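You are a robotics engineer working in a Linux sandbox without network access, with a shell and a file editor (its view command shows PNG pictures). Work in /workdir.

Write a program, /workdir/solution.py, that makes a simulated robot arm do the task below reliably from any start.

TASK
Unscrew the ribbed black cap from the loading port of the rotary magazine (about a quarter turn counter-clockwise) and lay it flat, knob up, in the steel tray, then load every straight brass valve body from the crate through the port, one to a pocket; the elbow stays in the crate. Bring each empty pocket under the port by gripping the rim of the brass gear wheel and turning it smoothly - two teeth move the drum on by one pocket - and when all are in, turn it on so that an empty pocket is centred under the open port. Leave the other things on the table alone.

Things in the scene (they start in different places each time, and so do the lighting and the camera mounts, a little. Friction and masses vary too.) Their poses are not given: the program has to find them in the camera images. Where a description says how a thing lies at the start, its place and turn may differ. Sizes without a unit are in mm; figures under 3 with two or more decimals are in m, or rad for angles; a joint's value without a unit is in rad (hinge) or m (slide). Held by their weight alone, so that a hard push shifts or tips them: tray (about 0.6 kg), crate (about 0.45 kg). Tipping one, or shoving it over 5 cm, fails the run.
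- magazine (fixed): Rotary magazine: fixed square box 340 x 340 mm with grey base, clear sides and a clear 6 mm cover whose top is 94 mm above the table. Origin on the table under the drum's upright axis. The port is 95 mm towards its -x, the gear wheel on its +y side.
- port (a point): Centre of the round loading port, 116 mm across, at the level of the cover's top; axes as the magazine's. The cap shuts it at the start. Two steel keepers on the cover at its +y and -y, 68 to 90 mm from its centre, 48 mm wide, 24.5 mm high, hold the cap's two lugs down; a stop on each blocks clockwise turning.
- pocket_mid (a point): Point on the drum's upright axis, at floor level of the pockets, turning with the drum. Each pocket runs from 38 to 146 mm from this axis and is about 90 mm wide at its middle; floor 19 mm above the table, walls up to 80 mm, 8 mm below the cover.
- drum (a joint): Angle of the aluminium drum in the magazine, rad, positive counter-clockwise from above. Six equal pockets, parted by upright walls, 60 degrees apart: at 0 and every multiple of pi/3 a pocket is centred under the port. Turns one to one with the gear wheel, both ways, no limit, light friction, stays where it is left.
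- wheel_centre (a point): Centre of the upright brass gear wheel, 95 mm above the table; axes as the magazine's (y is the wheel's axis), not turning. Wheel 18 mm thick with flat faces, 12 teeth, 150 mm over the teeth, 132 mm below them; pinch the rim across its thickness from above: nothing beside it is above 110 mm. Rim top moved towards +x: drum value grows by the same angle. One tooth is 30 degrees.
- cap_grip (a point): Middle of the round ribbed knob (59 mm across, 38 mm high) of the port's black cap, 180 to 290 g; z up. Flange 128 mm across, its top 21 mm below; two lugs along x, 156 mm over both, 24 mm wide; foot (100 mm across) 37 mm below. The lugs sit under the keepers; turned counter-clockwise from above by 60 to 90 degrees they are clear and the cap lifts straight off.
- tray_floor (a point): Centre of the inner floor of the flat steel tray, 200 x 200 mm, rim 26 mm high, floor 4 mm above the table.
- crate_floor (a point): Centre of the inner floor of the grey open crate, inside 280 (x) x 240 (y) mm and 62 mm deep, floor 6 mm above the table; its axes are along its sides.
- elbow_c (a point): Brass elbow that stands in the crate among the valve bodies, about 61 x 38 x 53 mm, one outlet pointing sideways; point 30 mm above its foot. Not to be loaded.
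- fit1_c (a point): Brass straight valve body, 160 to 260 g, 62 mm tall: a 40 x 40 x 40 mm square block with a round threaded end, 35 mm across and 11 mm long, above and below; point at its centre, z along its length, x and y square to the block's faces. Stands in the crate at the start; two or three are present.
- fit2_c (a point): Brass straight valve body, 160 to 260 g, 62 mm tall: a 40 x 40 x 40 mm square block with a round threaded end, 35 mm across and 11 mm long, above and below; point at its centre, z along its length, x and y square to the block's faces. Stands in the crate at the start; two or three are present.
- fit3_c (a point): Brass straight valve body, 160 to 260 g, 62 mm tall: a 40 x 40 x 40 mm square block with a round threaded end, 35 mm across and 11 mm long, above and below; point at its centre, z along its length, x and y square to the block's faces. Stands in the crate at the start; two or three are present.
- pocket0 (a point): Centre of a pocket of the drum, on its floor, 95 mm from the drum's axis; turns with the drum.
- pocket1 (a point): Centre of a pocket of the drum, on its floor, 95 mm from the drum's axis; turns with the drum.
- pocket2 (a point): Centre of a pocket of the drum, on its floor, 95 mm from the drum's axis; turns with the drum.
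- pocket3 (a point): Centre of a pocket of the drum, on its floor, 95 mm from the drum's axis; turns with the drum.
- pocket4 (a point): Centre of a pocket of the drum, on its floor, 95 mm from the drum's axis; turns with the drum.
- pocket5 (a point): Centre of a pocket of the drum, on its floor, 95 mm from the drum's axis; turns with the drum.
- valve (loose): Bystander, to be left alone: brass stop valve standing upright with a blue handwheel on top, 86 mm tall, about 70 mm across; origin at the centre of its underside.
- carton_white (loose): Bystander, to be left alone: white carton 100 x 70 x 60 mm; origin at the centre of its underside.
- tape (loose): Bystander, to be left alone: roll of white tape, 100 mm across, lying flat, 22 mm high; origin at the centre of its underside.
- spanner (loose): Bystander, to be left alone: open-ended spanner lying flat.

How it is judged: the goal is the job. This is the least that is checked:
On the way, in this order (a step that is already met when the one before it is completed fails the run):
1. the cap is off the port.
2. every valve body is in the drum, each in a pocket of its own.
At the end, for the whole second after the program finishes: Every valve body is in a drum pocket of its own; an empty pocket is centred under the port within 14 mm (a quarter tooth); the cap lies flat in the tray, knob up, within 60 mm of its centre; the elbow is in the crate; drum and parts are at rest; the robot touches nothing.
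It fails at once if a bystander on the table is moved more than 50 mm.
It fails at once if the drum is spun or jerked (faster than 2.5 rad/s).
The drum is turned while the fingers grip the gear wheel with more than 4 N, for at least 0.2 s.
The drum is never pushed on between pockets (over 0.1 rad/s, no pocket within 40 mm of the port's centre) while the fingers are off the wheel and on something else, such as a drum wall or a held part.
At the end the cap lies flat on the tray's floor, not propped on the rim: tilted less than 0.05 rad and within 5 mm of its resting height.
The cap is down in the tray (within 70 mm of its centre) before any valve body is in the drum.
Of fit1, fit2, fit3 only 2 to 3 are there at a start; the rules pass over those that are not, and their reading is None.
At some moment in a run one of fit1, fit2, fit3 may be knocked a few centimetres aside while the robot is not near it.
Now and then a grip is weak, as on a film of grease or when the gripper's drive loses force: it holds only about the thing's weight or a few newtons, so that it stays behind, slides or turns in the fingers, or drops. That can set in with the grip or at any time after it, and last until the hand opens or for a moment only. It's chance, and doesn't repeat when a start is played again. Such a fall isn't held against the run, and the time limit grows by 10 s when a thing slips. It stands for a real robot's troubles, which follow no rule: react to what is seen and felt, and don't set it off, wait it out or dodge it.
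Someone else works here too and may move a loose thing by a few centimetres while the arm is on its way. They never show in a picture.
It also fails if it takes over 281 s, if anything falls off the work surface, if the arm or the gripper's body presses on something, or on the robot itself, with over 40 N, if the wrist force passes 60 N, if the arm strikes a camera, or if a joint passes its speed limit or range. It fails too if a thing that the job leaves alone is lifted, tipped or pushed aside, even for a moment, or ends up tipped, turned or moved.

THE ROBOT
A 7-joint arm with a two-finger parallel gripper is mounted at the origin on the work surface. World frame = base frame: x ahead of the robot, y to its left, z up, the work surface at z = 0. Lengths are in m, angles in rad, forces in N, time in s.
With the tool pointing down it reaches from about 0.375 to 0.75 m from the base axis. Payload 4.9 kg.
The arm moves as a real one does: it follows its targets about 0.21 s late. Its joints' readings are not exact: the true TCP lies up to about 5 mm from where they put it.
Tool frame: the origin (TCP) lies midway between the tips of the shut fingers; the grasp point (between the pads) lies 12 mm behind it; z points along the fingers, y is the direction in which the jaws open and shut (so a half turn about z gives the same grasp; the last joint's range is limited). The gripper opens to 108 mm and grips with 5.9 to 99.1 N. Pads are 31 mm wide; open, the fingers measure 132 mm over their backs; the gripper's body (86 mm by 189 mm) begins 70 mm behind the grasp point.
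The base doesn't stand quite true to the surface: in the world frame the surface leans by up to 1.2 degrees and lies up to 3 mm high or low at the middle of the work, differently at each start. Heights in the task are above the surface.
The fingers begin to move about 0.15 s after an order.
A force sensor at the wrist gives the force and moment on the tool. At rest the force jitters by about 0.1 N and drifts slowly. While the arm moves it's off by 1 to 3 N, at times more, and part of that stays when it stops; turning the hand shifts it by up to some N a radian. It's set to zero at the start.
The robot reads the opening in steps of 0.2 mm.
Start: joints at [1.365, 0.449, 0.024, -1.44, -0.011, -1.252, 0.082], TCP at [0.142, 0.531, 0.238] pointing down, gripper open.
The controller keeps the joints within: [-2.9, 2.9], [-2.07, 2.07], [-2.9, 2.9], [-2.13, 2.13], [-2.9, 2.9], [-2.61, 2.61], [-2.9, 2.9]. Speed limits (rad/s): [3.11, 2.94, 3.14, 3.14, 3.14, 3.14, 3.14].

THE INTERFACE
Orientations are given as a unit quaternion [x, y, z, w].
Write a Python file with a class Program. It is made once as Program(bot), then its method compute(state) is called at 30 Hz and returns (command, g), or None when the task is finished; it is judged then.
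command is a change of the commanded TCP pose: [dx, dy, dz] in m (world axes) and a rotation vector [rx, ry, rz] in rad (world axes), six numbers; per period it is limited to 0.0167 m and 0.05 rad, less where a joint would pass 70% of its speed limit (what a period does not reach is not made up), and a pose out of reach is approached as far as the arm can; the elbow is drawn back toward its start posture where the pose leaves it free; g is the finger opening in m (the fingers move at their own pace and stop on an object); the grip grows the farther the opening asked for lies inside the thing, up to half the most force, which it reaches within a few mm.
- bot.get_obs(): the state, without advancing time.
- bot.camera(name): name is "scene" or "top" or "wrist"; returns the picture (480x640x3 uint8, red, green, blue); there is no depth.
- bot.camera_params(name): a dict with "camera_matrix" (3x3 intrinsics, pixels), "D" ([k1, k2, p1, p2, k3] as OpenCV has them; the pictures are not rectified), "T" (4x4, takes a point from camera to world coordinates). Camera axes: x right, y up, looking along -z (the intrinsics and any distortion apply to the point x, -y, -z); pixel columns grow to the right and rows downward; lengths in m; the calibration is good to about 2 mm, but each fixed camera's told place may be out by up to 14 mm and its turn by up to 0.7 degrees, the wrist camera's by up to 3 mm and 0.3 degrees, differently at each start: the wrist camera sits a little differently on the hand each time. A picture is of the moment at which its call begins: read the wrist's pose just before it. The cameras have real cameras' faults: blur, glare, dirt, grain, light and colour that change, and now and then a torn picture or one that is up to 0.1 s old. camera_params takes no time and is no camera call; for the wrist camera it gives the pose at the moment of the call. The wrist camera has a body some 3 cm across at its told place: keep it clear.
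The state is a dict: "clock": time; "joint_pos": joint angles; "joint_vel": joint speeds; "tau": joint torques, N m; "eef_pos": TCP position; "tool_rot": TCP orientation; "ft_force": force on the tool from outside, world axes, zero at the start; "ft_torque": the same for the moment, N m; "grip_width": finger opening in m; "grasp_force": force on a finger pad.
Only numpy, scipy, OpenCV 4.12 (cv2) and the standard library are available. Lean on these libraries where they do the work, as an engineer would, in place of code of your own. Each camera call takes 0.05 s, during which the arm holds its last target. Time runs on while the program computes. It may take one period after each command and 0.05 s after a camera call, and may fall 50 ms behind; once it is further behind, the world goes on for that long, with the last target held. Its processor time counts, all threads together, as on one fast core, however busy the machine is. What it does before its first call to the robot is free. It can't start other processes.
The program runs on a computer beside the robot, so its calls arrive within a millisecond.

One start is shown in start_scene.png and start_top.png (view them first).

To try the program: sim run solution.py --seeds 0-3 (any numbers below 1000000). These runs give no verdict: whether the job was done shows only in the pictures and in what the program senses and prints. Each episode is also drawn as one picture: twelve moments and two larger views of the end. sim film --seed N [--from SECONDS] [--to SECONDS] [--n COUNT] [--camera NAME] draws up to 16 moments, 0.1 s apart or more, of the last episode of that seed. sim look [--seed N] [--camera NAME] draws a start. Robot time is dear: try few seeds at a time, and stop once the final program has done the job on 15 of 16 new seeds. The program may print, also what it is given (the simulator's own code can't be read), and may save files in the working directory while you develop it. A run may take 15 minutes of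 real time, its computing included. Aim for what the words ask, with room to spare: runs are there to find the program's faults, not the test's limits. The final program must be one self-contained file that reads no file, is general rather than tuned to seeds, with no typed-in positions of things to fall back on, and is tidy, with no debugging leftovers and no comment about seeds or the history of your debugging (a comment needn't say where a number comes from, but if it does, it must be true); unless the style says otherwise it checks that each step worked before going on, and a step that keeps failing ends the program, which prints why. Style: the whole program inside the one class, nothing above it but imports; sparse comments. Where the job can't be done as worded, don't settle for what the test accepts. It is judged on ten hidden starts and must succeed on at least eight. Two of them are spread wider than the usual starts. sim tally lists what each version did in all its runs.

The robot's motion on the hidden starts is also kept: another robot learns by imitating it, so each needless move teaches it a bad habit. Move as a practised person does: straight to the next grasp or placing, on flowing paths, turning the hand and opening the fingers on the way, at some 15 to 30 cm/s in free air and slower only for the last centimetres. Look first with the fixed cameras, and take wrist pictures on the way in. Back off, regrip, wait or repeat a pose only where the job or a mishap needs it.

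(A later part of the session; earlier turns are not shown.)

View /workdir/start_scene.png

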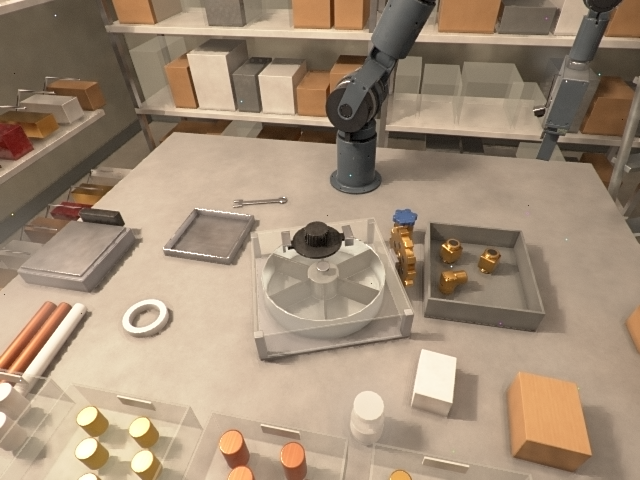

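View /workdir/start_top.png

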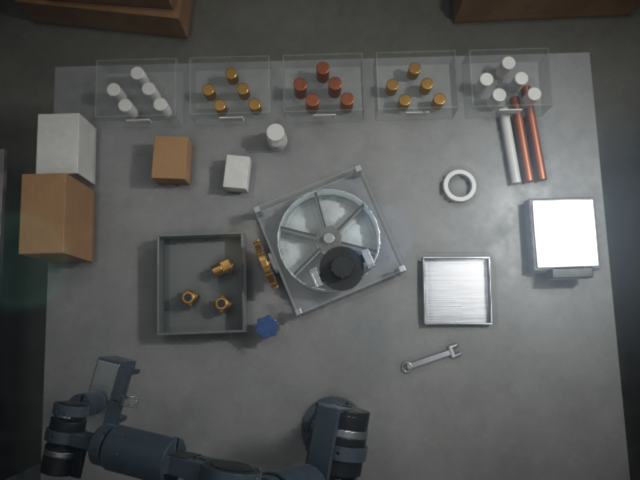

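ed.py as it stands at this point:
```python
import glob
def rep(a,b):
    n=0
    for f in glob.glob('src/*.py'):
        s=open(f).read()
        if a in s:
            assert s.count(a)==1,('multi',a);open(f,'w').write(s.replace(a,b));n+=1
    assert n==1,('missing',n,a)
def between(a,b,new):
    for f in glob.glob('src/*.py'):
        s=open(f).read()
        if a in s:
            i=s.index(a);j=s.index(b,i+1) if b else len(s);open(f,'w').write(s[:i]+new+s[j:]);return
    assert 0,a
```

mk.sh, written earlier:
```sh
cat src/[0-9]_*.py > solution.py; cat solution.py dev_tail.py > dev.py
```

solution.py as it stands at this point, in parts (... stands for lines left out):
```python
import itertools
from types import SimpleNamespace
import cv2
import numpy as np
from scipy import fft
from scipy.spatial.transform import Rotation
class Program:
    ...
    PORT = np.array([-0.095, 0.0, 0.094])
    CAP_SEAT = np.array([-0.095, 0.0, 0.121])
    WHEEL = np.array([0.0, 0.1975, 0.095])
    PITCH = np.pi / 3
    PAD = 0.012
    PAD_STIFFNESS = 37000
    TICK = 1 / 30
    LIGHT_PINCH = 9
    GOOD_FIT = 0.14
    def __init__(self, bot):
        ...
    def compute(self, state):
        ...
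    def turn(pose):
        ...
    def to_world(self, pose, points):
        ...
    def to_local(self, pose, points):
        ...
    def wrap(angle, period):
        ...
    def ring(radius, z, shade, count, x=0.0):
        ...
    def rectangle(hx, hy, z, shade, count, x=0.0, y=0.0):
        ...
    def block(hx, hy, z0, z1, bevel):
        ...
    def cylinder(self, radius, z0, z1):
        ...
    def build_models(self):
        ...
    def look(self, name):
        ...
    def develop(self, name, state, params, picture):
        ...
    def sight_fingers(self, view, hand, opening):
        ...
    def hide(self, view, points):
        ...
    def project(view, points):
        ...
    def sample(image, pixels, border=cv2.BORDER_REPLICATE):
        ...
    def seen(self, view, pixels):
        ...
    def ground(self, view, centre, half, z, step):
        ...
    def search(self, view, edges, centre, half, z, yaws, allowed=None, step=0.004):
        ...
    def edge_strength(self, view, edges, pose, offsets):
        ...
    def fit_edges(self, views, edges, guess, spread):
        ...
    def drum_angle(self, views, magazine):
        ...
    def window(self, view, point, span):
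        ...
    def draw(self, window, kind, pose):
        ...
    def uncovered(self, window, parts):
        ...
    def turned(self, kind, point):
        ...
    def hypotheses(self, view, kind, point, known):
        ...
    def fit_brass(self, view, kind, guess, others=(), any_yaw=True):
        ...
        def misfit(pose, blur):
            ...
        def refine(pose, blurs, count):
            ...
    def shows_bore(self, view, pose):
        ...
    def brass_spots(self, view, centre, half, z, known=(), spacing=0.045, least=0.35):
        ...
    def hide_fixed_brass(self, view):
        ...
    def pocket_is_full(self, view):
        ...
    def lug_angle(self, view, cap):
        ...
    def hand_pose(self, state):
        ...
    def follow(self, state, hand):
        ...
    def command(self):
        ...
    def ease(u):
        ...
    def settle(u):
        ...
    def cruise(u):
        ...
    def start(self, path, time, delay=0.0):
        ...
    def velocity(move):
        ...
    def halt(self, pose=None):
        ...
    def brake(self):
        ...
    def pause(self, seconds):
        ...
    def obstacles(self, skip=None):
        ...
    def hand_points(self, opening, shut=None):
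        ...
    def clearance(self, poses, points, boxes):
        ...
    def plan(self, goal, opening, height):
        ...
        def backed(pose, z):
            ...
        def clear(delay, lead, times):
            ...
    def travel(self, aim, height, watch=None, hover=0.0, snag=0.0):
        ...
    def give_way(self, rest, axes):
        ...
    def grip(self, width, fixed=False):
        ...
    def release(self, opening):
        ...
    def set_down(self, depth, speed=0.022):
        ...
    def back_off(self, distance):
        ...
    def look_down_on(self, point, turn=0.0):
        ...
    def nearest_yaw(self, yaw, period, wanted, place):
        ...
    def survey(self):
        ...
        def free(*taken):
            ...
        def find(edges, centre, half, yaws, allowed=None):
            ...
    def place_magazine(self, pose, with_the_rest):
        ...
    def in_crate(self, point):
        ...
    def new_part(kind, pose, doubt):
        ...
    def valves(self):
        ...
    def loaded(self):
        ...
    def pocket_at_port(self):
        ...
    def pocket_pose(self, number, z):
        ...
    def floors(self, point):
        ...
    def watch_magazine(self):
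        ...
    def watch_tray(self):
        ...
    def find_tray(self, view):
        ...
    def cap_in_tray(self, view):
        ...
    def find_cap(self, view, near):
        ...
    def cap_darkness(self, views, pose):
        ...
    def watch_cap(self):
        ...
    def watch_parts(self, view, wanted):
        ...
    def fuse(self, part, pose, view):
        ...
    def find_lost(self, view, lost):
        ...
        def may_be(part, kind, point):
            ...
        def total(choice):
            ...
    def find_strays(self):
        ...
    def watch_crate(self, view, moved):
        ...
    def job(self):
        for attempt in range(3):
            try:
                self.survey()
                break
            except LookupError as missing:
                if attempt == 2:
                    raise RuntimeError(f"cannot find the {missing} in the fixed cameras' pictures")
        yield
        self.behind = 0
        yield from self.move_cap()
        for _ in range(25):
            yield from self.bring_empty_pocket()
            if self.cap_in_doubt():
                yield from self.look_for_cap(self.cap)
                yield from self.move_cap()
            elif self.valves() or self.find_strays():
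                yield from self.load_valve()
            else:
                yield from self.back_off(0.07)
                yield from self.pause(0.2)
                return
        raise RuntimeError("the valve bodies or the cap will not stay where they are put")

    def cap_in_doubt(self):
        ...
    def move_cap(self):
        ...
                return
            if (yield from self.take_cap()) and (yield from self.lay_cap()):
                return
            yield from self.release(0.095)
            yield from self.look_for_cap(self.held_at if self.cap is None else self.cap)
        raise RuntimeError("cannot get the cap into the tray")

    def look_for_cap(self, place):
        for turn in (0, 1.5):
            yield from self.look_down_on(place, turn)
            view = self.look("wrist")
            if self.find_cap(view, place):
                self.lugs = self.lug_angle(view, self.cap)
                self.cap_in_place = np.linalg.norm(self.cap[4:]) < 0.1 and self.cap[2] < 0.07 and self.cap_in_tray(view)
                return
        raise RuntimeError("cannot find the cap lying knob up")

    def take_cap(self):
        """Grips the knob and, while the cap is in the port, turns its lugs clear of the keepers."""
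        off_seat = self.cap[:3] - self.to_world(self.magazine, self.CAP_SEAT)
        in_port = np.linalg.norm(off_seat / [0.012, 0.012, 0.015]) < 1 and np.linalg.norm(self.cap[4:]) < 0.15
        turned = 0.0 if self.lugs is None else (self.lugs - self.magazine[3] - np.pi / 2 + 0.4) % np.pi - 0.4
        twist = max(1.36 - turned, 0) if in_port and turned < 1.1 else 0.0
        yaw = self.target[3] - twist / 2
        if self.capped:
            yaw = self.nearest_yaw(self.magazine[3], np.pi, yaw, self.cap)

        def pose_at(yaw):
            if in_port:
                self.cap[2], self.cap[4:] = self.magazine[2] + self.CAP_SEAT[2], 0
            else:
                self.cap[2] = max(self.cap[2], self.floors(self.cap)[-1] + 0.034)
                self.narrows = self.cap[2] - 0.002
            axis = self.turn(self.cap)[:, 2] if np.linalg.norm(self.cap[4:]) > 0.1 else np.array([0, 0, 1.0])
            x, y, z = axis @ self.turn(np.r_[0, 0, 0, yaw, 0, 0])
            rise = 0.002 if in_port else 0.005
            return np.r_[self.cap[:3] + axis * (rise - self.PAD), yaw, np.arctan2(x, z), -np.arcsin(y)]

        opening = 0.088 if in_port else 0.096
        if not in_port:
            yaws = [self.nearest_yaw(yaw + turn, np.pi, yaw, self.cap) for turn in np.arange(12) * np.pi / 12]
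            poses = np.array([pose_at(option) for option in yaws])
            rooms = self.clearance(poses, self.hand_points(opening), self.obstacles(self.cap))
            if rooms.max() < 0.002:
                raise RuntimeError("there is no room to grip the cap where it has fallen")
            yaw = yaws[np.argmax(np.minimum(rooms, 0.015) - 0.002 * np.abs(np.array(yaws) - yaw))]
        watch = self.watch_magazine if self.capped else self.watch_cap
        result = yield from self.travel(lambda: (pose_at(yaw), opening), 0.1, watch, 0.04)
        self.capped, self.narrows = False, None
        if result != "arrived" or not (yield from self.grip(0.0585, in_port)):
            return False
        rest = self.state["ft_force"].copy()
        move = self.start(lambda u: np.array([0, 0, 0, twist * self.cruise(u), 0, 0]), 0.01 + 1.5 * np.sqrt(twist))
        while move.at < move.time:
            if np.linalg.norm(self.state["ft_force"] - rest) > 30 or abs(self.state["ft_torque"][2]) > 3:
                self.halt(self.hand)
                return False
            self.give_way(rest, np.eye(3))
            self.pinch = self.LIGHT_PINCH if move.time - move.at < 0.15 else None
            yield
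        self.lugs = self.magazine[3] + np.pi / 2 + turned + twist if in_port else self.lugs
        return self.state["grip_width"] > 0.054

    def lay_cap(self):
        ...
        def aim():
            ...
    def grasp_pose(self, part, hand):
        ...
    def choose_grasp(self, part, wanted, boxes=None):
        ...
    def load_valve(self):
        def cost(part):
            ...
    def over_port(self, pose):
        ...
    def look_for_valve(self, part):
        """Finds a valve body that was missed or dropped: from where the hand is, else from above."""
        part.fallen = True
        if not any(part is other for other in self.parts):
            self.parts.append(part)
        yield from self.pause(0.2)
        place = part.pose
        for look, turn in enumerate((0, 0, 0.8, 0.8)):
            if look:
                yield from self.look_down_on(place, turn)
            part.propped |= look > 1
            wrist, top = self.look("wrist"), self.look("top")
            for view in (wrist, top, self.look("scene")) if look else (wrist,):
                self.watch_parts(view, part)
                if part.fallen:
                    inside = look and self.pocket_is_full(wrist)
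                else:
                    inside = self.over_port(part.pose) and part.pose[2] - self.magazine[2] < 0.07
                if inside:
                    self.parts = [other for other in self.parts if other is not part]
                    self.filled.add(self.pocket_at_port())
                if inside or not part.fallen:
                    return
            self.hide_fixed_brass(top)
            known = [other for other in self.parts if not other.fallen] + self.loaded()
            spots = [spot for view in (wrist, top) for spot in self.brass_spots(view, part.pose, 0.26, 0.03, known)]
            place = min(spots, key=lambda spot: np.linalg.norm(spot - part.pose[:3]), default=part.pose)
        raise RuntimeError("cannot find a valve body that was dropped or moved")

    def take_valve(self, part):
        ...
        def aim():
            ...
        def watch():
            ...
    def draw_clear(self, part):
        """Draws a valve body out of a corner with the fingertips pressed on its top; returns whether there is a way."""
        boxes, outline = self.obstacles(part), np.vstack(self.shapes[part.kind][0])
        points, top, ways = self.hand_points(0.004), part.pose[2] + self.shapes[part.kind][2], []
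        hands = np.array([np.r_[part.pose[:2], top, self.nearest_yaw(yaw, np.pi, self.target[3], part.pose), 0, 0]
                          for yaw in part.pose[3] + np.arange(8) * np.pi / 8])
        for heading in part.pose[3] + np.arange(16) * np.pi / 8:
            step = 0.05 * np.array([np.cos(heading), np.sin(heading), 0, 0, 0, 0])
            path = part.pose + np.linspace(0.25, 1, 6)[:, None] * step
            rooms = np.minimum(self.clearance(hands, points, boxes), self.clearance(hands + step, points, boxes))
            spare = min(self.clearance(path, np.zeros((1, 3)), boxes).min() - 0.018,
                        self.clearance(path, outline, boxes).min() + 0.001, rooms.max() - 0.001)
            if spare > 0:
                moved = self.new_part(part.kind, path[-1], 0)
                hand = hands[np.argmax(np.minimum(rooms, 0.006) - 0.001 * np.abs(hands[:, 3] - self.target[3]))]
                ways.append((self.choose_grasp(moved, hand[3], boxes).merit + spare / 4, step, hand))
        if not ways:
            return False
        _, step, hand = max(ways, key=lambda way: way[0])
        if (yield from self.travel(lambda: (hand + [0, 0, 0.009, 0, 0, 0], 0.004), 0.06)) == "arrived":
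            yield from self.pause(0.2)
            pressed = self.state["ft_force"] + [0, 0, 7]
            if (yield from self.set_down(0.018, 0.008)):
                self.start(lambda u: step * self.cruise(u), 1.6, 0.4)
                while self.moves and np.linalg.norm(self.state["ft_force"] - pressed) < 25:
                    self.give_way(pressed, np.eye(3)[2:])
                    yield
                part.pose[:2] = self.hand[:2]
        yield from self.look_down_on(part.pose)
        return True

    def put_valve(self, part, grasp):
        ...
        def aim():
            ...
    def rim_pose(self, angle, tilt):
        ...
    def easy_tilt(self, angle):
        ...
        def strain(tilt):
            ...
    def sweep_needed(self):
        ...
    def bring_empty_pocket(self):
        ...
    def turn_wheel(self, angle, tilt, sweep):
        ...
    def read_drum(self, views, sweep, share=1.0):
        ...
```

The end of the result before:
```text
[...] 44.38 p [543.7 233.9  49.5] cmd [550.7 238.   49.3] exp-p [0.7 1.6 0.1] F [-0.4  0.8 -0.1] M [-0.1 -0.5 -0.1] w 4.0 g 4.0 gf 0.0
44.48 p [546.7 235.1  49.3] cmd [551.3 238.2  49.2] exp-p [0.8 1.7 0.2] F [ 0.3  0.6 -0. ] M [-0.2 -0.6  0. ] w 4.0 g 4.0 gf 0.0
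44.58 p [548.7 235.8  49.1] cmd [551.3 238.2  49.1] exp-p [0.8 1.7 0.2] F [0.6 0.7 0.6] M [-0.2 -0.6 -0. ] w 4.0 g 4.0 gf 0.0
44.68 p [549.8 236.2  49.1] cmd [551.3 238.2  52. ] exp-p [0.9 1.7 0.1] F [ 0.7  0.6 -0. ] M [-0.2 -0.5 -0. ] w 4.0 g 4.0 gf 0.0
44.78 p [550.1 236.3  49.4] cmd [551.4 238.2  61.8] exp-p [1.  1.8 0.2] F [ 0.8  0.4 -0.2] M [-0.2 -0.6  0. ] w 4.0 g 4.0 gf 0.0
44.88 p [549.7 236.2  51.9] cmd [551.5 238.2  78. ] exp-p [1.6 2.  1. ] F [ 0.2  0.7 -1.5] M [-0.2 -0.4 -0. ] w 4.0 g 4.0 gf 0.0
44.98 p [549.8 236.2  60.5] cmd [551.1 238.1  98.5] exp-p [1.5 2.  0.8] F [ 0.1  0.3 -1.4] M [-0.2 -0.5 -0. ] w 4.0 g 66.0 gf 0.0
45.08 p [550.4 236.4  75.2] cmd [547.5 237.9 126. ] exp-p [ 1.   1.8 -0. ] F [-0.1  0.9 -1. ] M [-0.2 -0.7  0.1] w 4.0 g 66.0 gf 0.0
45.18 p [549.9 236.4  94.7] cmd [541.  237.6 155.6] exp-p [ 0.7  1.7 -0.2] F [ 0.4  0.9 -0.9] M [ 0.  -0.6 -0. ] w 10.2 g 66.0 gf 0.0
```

```bash
cd /workdir && mv runs/31569 old/drag && python3 - <<'E'
from ed import *
between('''            pressed = self.state["ft_force"] + [0, 0, 7]''','''                part.pose[:2] = self.hand[:2]
        yield from self.look_down_on''','''            rest = self.state["ft_force"].copy()
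            if (yield from self.set_down(0.018, 0.008)):
                move = self.start(lambda u: step * self.cruise(u), 2.0, 0.3)
                while self.moves and self.hand[2] > top - 0.012 and np.linalg.norm(self.state["ft_force"] - rest) < 35:
                    move.rate = np.clip((self.state["ft_force"][2] - rest[2]) / 8, 0, 1)
                    self.give_way(rest + [0, 0, 13], np.eye(3)[2:])
                    yield
''')
E
sh mk.sh; awk 'length>120' solution.py; ( cat dev.py; cat <<'E'
class B4(Program):pass
class Program(B4):
    def job(s):
        s.survey();yield
        for k in range(3):
            p=s.valves()[k%2]
            yield from s.look_down_on(p.pose);ok=s.watch_parts(s.look('wrist'),p);a=p.pose.copy()
            r=yield from s.draw_clear(p);p.fallen=True;ok2=s.watch_parts(s.look('wrist'),p)
            print(ok,r,ok2,p.kind,'moved',np.round((p.pose-a)[:2]*1e3),'t',s.state['clock'])
E
) > exp.py; sim run exp.py --seeds 4 | cut -c1-200; grep draw_clear runs/*/log.txt | cut -c1-160
```

```text
seed 4: ran (27.3 s, 0.13 s of it while the program computed)
  peaks (forces smoothed over 0.04 s; joint_speed as a share of its limit): {'wrist_N': 16.07, 'joint_speed': 0.21}
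  printed:
    True True True standing moved [ 1. 48.] t 9.5
    True True True standing moved [44. 15.] t 17.7667
    True True True standing moved [  1. -48.] t 25.8
    id 31569 t 25.8 filled set() drum -17.5
seed 4 drawn, picture: /workdir/pics/film_49_4.png
1 run
  9.50 draw_clear True 6.6s hand [0.507 0.303 0.248 1.168 0.001] shift [0. 0. 0.] w 66.0 gf 0 Fmax 20 drum -17.5
 17.77 draw_clear True 7.0s hand [0.611 0.201 0.248 1.118 0.001] shift [0. 0. 0.] w 66.0 gf 0 Fmax 20 drum -17.5
 25.80 draw_clear True 6.7s hand [0.508 0.256 0.248 1.175 0.001] shift [0. 0. 0.] w 66.0 gf 0 Fmax 18 drum -17.5
```

```bash
cd /workdir && rm -rf runs/* && python3 - <<'E'
from ed import *
rep('''    def look_for_cap(self, place):
''','''    def look_for_cap(self, place):
        print("The cap is not where it should be: looking for it.")
''')
rep('''        part.fallen = True
        if not any''','''        print("A valve body is not where it should be: looking for it.")
        part.fallen = True
        if not any''')
rep('''                yield from self.pause(0.2)
                return
''','''                yield from self.pause(0.2)
                print(f"Done: {len(self.filled)} valve bodies loaded.")
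                return
''')
E
sh mk.sh; python3 -m pyflakes solution.py; sed -n '/# ---- the job/,$p' solution.py | sed -n '115,275p'; python3 -c "
import cv2;print(cv2.imread('pics/film_48_4.png').shape)"
```

View /workdir/pics/film_48_4.png

```text
        if result == "arrived":
            result = "touched" if (yield from self.set_down(0.035)) else "slipped"
        if result != "touched" or np.linalg.norm(self.hand[:2] - self.tray[:2]) > 0.02:
            return False
        self.cap = self.hand * [1, 1, 1, 0, 0, 0] + [0, 0, 0.037 - depth, 0, 0, 0]
        yield from self.release(0.082)
        return True

    def grasp_pose(self, part, hand):
        return np.r_[self.to_world(part.pose, hand[:3]), part.pose[3] + hand[3], hand[4:]]

    def choose_grasp(self, part, wanted, boxes=None):
        """Hand pose in the part's frame, and opening, that leave enough room with the least turning."""
        azimuth, quarters = np.arctan2(part.pose[1], part.pose[0]), np.arange(-8, 9) * np.pi / 2
        slides, pitches = (0, -0.008, 0.008), (0, -0.35, 0.35)
        # Ways to hold it, best first: width, cost, then turns, slides along the pads, rises and pitches.
        if part.kind == "lying":
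            ways = [(0.040, 0, quarters[::2], slides, (0.006, 0.017), pitches),
                    (0.040, 0.002, quarters[::2], (-0.018, 0.018), (0.006, 0.017), pitches),
                    (0.062, 0.01, quarters[1::2], (*slides, -0.016, 0.016), (0.006, 0.017), pitches)]
        else:
            ways = [(0.040, 0, quarters, slides, (0.008,), pitches),
                    (0.040, 0.002, quarters, (-0.016, 0.016), (0.008,), (0,)),
                    (0.035, 0.01, np.arange(-32, 33) * np.pi / 8, (0, -0.01, 0.01), (0.036,), (0,))]
        boxes, grasps = self.obstacles(part) if boxes is None else boxes, []
        for width, drawback, *ranges in ways:
            options = [hold for hold in itertools.product(*ranges)
                       if abs(part.pose[3] + hold[0] - azimuth) < 2.5 and abs(part.pose[3] + hold[0] - wanted) < 2.4]
            hands = [np.r_[0, 0, rise, turn, pitch, 0] for turn, _, rise, pitch in options]
            for hand, hold in zip(hands, options):
                hand[:3] = self.to_world(hand, [hold[1], 0, -self.PAD])
            poses = np.array([self.grasp_pose(part, hand) for hand in hands])
            for slack, cost in ((0.026, 0), (0.015, 0.003), (0.008, 0.006)):
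                rooms = self.clearance(poses, self.hand_points(width + slack, width + 0.004), boxes)
                for hand, hold, pose, room in zip(hands, options, poses, rooms):
                    merit = (min(room, 0.009) + 2 * min(room - 0.003, 0) - cost - abs(hold[1]) / 4 - abs(hold[3]) / 60
                             - 0.001 * abs(pose[3] - wanted) - drawback - hold[2] / 20 - 0.05 * (room < 0.001))
                    grasps.append(SimpleNamespace(hand=hand, width=width, opening=width + slack, kind=part.kind,
                                                  room=room, merit=merit))
                if max(grasp.merit for grasp in grasps) > 0.006:
                    return max(grasps, key=lambda grasp: grasp.merit)
        return max(grasps, key=lambda grasp: grasp.merit)

    def load_valve(self):
        def cost(part):
            merit = self.choose_grasp(part, self.target[3]).merit
            return np.linalg.norm(part.pose[:2] - self.hand[:2]) - 30 * min(merit, 0.004)

        part = min(self.valves(), key=cost)
        part.tries += 1
        if part.tries > 6:
            raise RuntimeError("a valve body keeps being missed or dropped")
        grasp = yield from self.take_valve(part)
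        if not grasp or not (yield from self.put_valve(part, grasp)):
            yield from self.release(min(self.state["grip_width"] + 0.013, 0.075))
            yield from self.look_for_valve(part)

    def over_port(self, pose):
        return np.linalg.norm((self.to_local(self.magazine, pose[:3]) - self.PORT)[:2]) < 0.055

    def look_for_valve(self, part):
        """Finds a valve body that was missed or dropped: from where the hand is, else from above."""
        print("A valve body is not where it should be: looking for it.")
        part.fallen = True
        if not any(part is other for other in self.parts):
            self.parts.append(part)
        yield from self.pause(0.2)
        place = part.pose
        for look, turn in enumerate((0, 0, 0.8, 0.8)):
            if look:
                yield from self.look_down_on(place, turn)
            part.propped |= look > 1
            wrist, top = self.look("wrist"), self.look("top")
            for view in (wrist, top, self.look("scene")) if look else (wrist,):
                self.watch_parts(view, part)
                if part.fallen:
                    inside = look and self.pocket_is_full(wrist)
                else:
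                    inside = self.over_port(part.pose) and part.pose[2] - self.magazine[2] < 0.07
                if inside:
                    self.parts = [other for other in self.parts if other is not part]
                    self.filled.add(self.pocket_at_port())
                if inside or not part.fallen:
                    return
            self.hide_fixed_brass(top)
            known = [other for other in self.parts if not other.fallen] + self.loaded()
            spots = [spot for view in (wrist, top) for spot in self.brass_spots(view, part.pose, 0.26, 0.03, known)]
            place = min(spots, key=lambda spot: np.linalg.norm(spot - part.pose[:3]), default=part.pose)
        raise RuntimeError("cannot find a valve body that was dropped or moved")

    def take_valve(self, part):
        again = part.tries > 1
        halfway = (self.target[3] + self.magazine[3] + np.pi / 2) / 2
        grasp = self.choose_grasp(part, self.target[3] if again else halfway)
        if grasp.room < (0.003 if again else 0.001):
            yield from self.look_down_on(part.pose)
            if not self.watch_parts(self.look("wrist"), part):
                return None
            grasp = self.choose_grasp(part, self.target[3])
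            if grasp.room < 0.003 and (yield from self.draw_clear(part)):
                return None
            if grasp.room < 0.001:
                raise RuntimeError("there is no room to grip a valve body where it lies")

        def aim():
            self.narrows = self.crate[2] + 0.068 if grasp.room < 0.005 or part.propped else None
            return self.grasp_pose(part, grasp.hand) if grasp.room >= 0.001 else None, grasp.opening

        def watch():
            nonlocal grasp
            yaw = aim()[0][3]
            seen = self.watch_parts(self.look("wrist"), part)
            pose = aim()[0]
            points = self.hand_points(grasp.opening, grasp.width + 0.004)
            room = self.clearance(pose[None], points, self.obstacles(part))[0]
            if part.kind != grasp.kind or abs(pose[3] - yaw) > 0.4 or room < max(min(grasp.room, 0.008) - 0.003, 0.001):
                grasp = self.choose_grasp(part, yaw)
            return seen

        result = yield from self.travel(aim, 0.06 if again else 0.1, watch, 0.05)
        self.narrows = None
        if result != "arrived" or not (yield from self.grip(grasp.width)):
            return None
        width = self.state["grip_width"]
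        return grasp if abs(width - grasp.width) < 0.002 or (part.tries > 2 and 0.034 < width < 0.057) else None

    def draw_clear(self, part):
        """Draws a valve body out of a corner with the fingertips pressed on its top; returns whether there is a way."""
        boxes, outline = self.obstacles(part), np.vstack(self.shapes[part.kind][0])
        points, top, ways = self.hand_points(0.004), part.pose[2] + self.shapes[part.kind][2], []
        hands = np.array([np.r_[part.pose[:2], top, self.nearest_yaw(yaw, np.pi, self.target[3], part.pose), 0, 0]
                          for yaw in part.pose[3] + np.arange(8) * np.pi / 8])
        for heading in part.pose[3] + np.arange(16) * np.pi / 8:
            step = 0.05 * np.array([np.cos(heading), np.sin(heading), 0, 0, 0, 0])
            path = part.pose + np.linspace(0.25, 1, 6)[:, None] * step
            rooms = np.minimum(self.clearance(hands, points, boxes), self.clearance(hands + step, points, boxes))
            spare = min(self.clearance(path, np.zeros((1, 3)), boxes).min() - 0.018,
                        self.clearance(path, outline, boxes).min() + 0.001, rooms.max() - 0.001)
            if spare > 0:
                moved = self.new_part(part.kind, path[-1], 0)
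                hand = hands[np.argmax(np.minimum(rooms, 0.006) - 0.001 * np.abs(hands[:, 3] - self.target[3]))]
                ways.append((self.choose_grasp(moved, hand[3], boxes).merit + spare / 4, step, hand))
        if not ways:
            return False
        _, step, hand = max(ways, key=lambda way: way[0])
        if (yield from self.travel(lambda: (hand + [0, 0, 0.009, 0, 0, 0], 0.004), 0.06)) == "arrived":
            yield from self.pause(0.2)
            rest = self.state["ft_force"].copy()
            if (yield from self.set_down(0.018, 0.008)):
                move = self.start(lambda u: step * self.cruise(u), 2.0, 0.3)
                while self.moves and self.hand[2] > top - 0.012 and np.linalg.norm(self.state["ft_force"] - rest) < 35:
                    move.rate = np.clip((self.state["ft_force"][2] - rest[2]) / 8, 0, 1)
                    self.give_way(rest + [0, 0, 13], np.eye(3)[2:])
                    yield
                part.pose[:2] = self.hand[:2]
        yield from self.look_down_on(part.pose)
        return True

    def put_valve(self, part, grasp):
        self.parts = [other for other in self.parts if other is not part]
        depth = self.shapes[part.kind][2] + grasp.hand[2] + 0.015 * abs(grasp.hand[4])
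(1125, 1200, 3)
```

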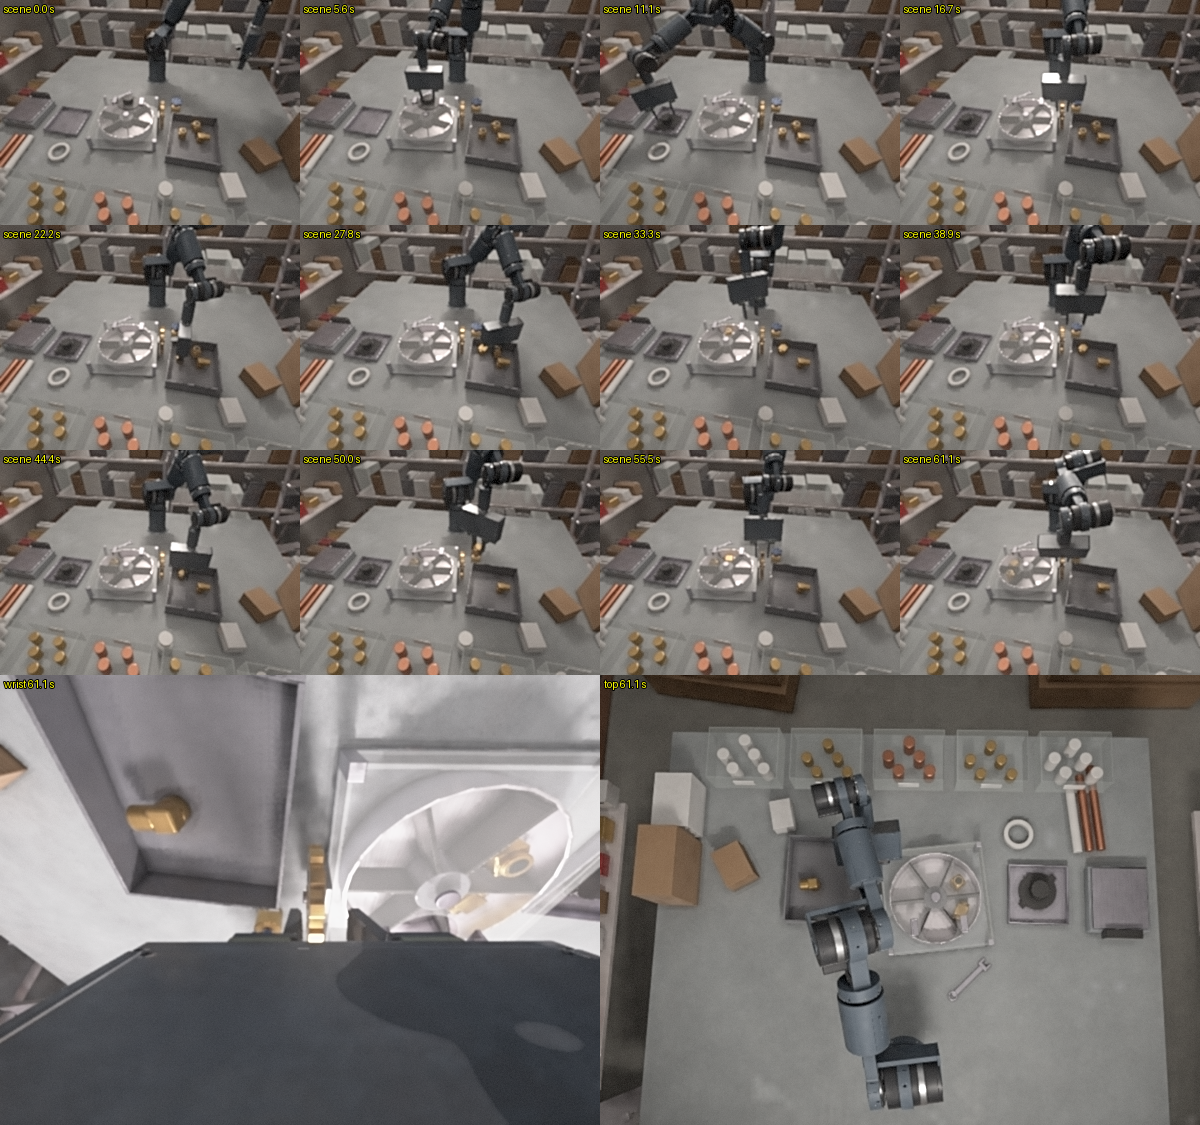

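```bash
cd /workdir && cat > fin.py <<'E'
import sys,glob,cv2,numpy as np,os
rows=[]
for s in sys.argv[1:]:
    f=max(glob.glob('pics/film_*_%s.png'%s),key=os.path.getmtime);im=cv2.imread(f)
    top=im[675+110:675+330,600+130:600+530].astype(float);top=np.uint8(np.clip(top/np.median(top)*120,0,255))
    top=cv2.resize(top,None,fx=2,fy=2,interpolation=2);wr=cv2.resize(im[675:675+300,:600],(880,440),interpolation=2)
    r=np.hstack([top,wr]);cv2.putText(r,s,(5,30),0,1,(0,255,255),2);rows.append(r)
cv2.imwrite('m.png',np.vstack(rows))
E
md5sum solution.py; sim run solution.py --seeds 200-203 2>&1 | cut -c1-220 | tee final.txt; python3 fin.py 200 201 202 203
```

View /workdir/m.png

```text
e2d5ff70c2efa59f018860fdcef9b6e2  solution.py
seed 200: ran (57.23 s, 0.25 s of it while the program computed)
  peaks (forces smoothed over 0.04 s; joint_speed as a share of its limit): {'wrist_N': 28.89, 'joint_speed': 0.63}
  printed:
    Done: 3 valve bodies loaded.
seed 201: ran (58.74 s, 0.16 s of it while the program computed)
  peaks (forces smoothed over 0.04 s; joint_speed as a share of its limit): {'wrist_N': 30.86, 'joint_speed': 0.61}; upsets: ['fit2 knocked at 10.8 s']
  printed:
    Done: 3 valve bodies loaded.
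seed 202: ran (57.3 s, 0.15 s of it while the program computed)
  peaks (forces smoothed over 0.04 s; joint_speed as a share of its limit): {'wrist_N': 25.53, 'joint_speed': 0.61}; upsets: ['fit1 knocked at 33.7 s']
  printed:
    Done: 3 valve bodies loaded.
seed 203: ran (44.01 s, 0.21 s of it while the program computed)
  peaks (forces smoothed over 0.04 s; joint_speed as a share of its limit): {'wrist_N': 33.4, 'joint_speed': 0.63}; upsets: ['tray was moved 23 mm at 8.7 s', 'fit3 knocked at 14.7 s']
  printed:
    Done: 2 valve bodies loaded.
seed 200 drawn, picture: /workdir/pics/film_53_200.png
seed 201 drawn, picture: /workdir/pics/film_53_201.png
seed 202 drawn, picture: /workdir/pics/film_53_202.png
seed 203 drawn, picture: /workdir/pics/film_53_203.png
4 run
```

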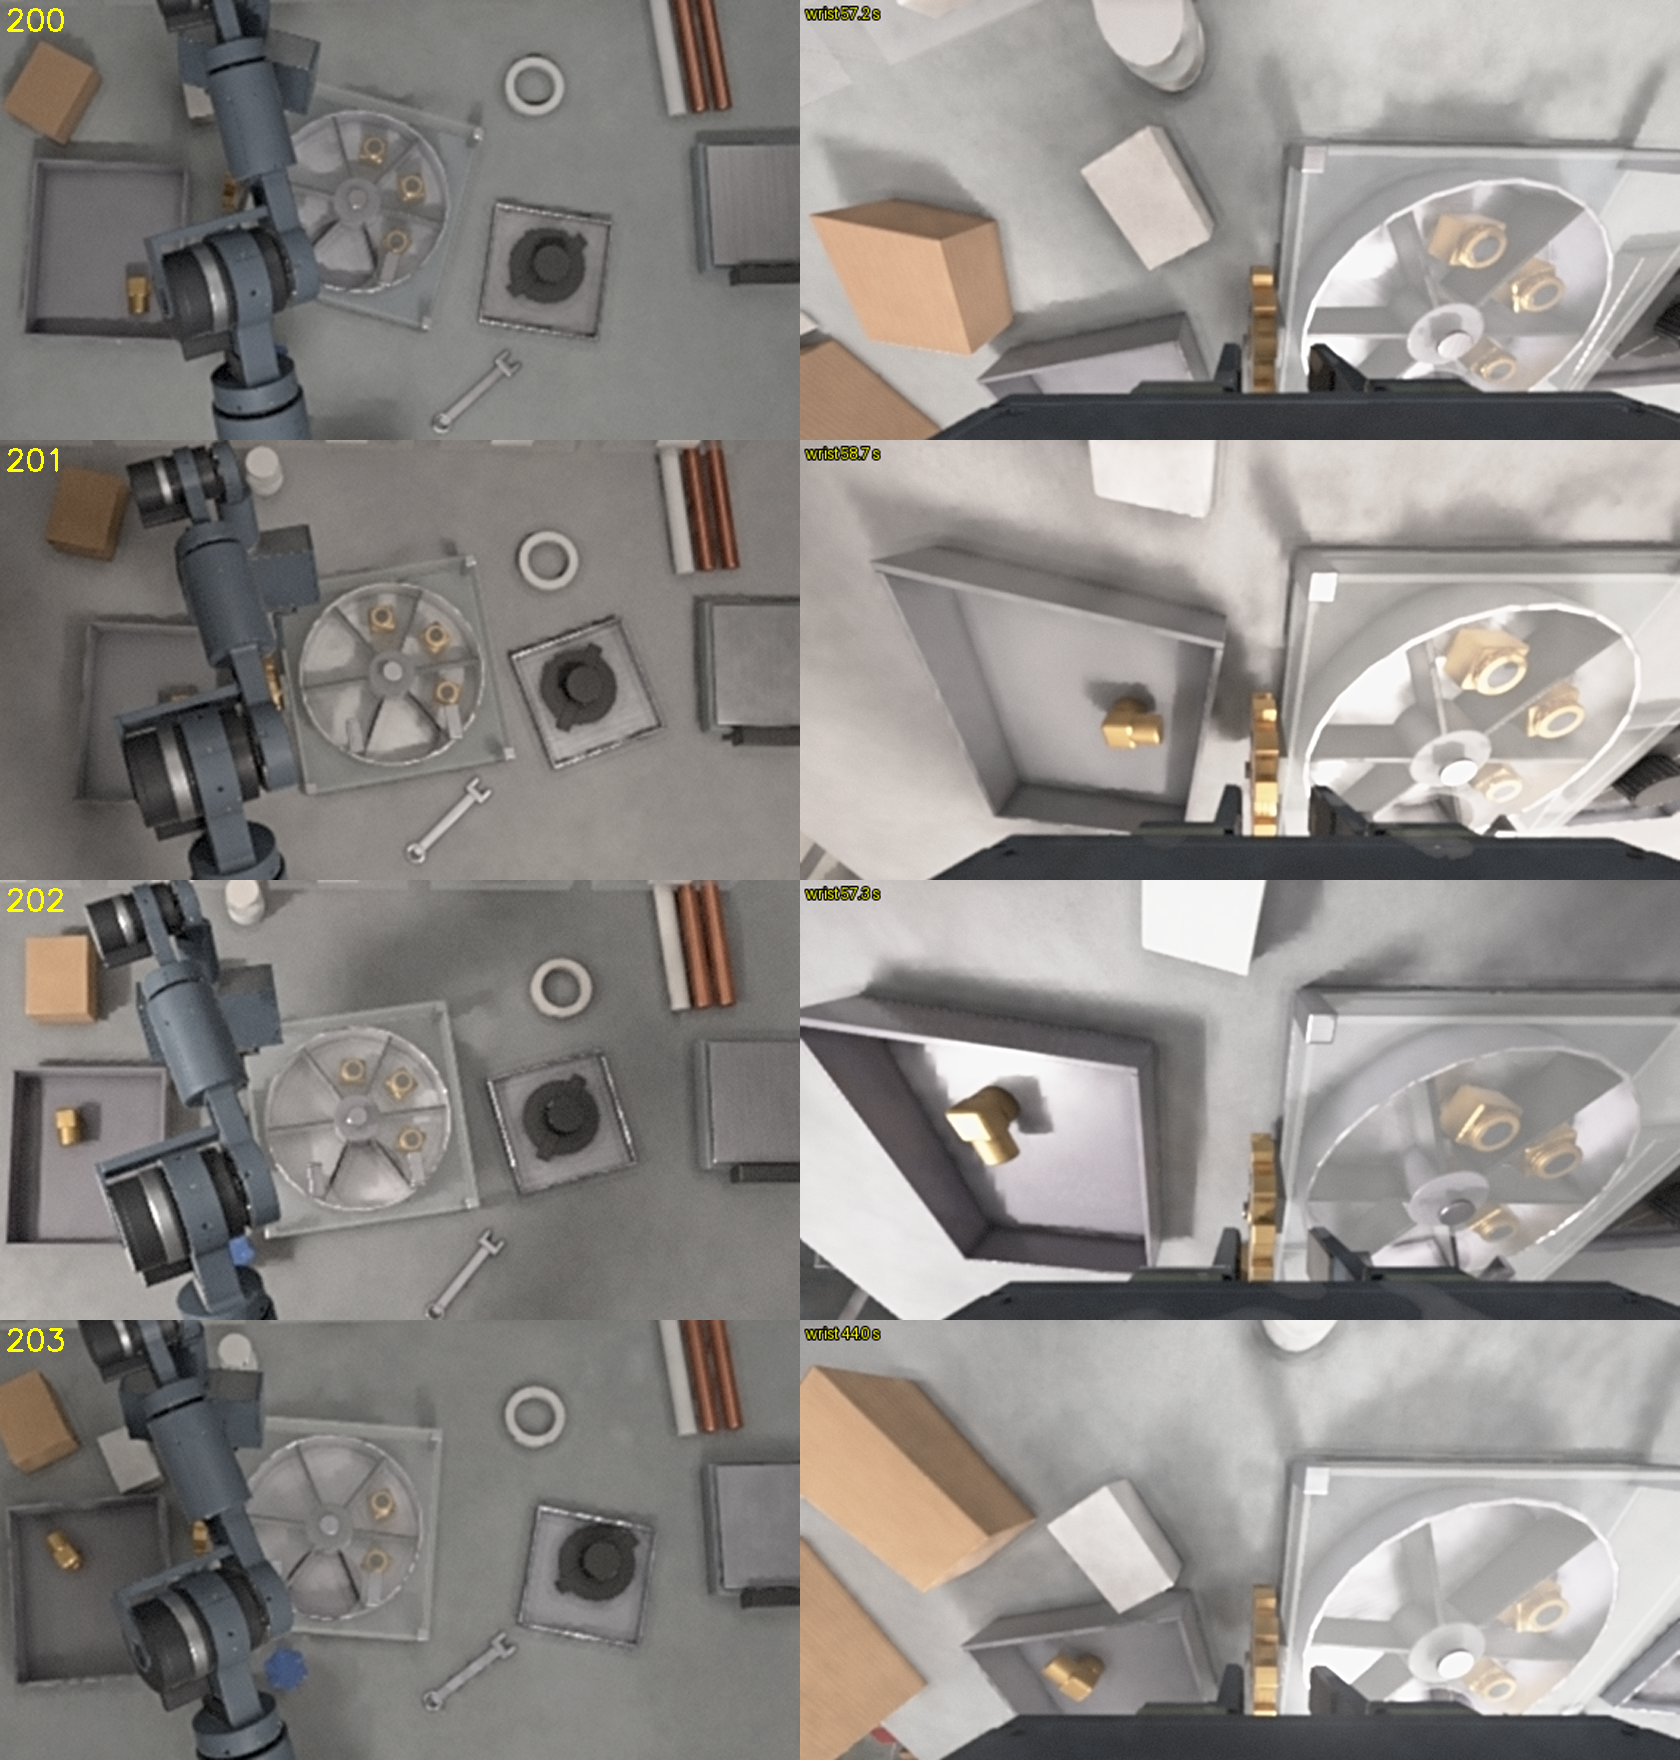

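```bash
cd /workdir && cat > t12.py <<'E'
import pickle,numpy as np,time,cv2
from solution import Program
np.set_printoptions(precision=1,suppress=True,linewidth=250)
class B:
    def __init__(s,d):s.d=d;s.k=0
    def camera(s,n):s.k+=1;return s.d[n][s.k%3]
    def camera_params(s,n):return s.d[n+'_p']
    def get_obs(s):return s.d['st']
rng=np.random.default_rng(0)
for i in range(20):
    d=pickle.load(open('d/g%03d.pkl'%i,'rb'));P=Program(B(d));P.state=d['st'];P.survey();P.find_tray(P.look('top'));out=[]
    for k in range(3):
        v=P.look('scene');t=time.time();g=P.tray+np.r_[rng.uniform(-.03,.03,2)*(k>0),0,0,0,0]
        if k==2:
            h=np.r_[P.tray[:2]+[0,.03],.11,.7,0,0]
            P.hide(v,P.to_world(h,P.cylinder(.078,-.03,.03)));P.hide(v,P.to_world(h,P.block(.043,.095,.08,.17,0)))
        pose,score=P.search(v,P.tray_edges,g,.07,P.tray[2],P.tray[3]+np.arange(-3,4)*.07,step=.005)
        pose,found=P.fit_edges([v],P.tray_edges,pose,[.01,.01,0,.05,0,0])
        out.append('%s %.2f %.2f'%((pose-P.tray)[:2]*1e3,score,found))
    print(i,' | '.join(out),'%.3f'%(time.time()-t))
E
python3 t12.py; sim film --seed 203 --from 8.2 --to 10.0 --n 8 --camera scene;
```

```text
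0 [19.9 10.1] 0.55 0.56 | [20.2 10.5] 0.60 0.55 | [22.2 11.4] 0.29 0.34 0.011
1 [9.7 3.3] 0.56 0.73 | [9.7 3.6] 0.54 0.77 | [7.6 3.1] 0.41 0.61 0.017
2 [-4.   2.2] 0.50 0.75 | [-4.4  2. ] 0.50 0.74 | [-6.1  0.9] 0.27 0.52 0.017
3 [13.1  4.8] 0.57 0.76 | [13.2  4.4] 0.58 0.77 | [10.3  3.7] 0.42 0.49 0.017
4 [ 4.8 17.3] 0.58 0.74 | [ 4.7 17.4] 0.57 0.75 | [ 3.7 14.1] 0.38 0.53 0.011
5 [-5.7 -0.5] 0.45 0.73 | [-5.8 -0.7] 0.49 0.72 | [-6.2 -2.3] 0.23 0.53 0.014
6 [  5.2 -16.1] 0.46 0.58 | [  5.6 -16. ] 0.44 0.60 | [  4. -16.] 0.26 0.38 0.010
7 [ 0.5 -1. ] 0.62 0.72 | [ 0.4 -0.9] 0.62 0.74 | [-1.3 -1.3] 0.43 0.46 0.016
8 [-0.1 -0.2] 0.61 0.82 | [-0.  -0.2] 0.57 0.82 | [-3.3 -1.5] 0.28 0.55 0.012
9 [2.3 4.4] 0.44 0.67 | [1.9 8.6] 0.45 0.73 | [-0.4  1.2] 0.27 0.46 0.011
10 [-1.3  5.7] 0.46 0.57 | [-1.6  6.2] 0.49 0.58 | [ 6.1 -4.5] 0.24 0.46 0.012
11 [-0.6 -8.8] 0.43 0.63 | [-0.9 -8.7] 0.48 0.64 | [ -6.8 -11.5] 0.20 0.39 0.012
12 [-0.5  7.8] 0.68 0.61 | [-0.5  8.1] 0.68 0.61 | [-1.2  4.3] 0.46 0.48 0.011
13 [4.5 2.9] 0.46 0.62 | [4.8 3.2] 0.43 0.62 | [ 2.8 -0.2] 0.25 0.46 0.010
14 [ 6.5 -0.7] 0.49 0.78 | [ 6.  -1.9] 0.50 0.76 | [ 2.7 -2.6] 0.32 0.51 0.011
15 [4.2 4.2] 0.54 0.61 | [4.  5.1] 0.55 0.61 | [4.2 3.4] 0.29 0.41 0.012
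16 [4.1 7.6] 0.43 0.69 | [4.  7.5] 0.41 0.69 | [1.2 3.1] 0.24 0.44 0.011
17 [-6.6 -5.5] 0.48 0.81 | [-7.2 -5.8] 0.50 0.80 | [-11.7  -5.5] 0.29 0.57 0.012
18 [13.9  1.2] 0.60 0.87 | [14.   1.2] 0.60 0.87 | [11.4  0.6] 0.34 0.63 0.018
19 [ 4.8 -2.2] 0.70 0.80 | [ 4.9 -2.6] 0.68 0.79 | [ 2.4 -3.3] 0.46 0.50 0.016
picture: /workdir/pics/part_2_203.png
```

View /workdir/pics/part_2_203.png

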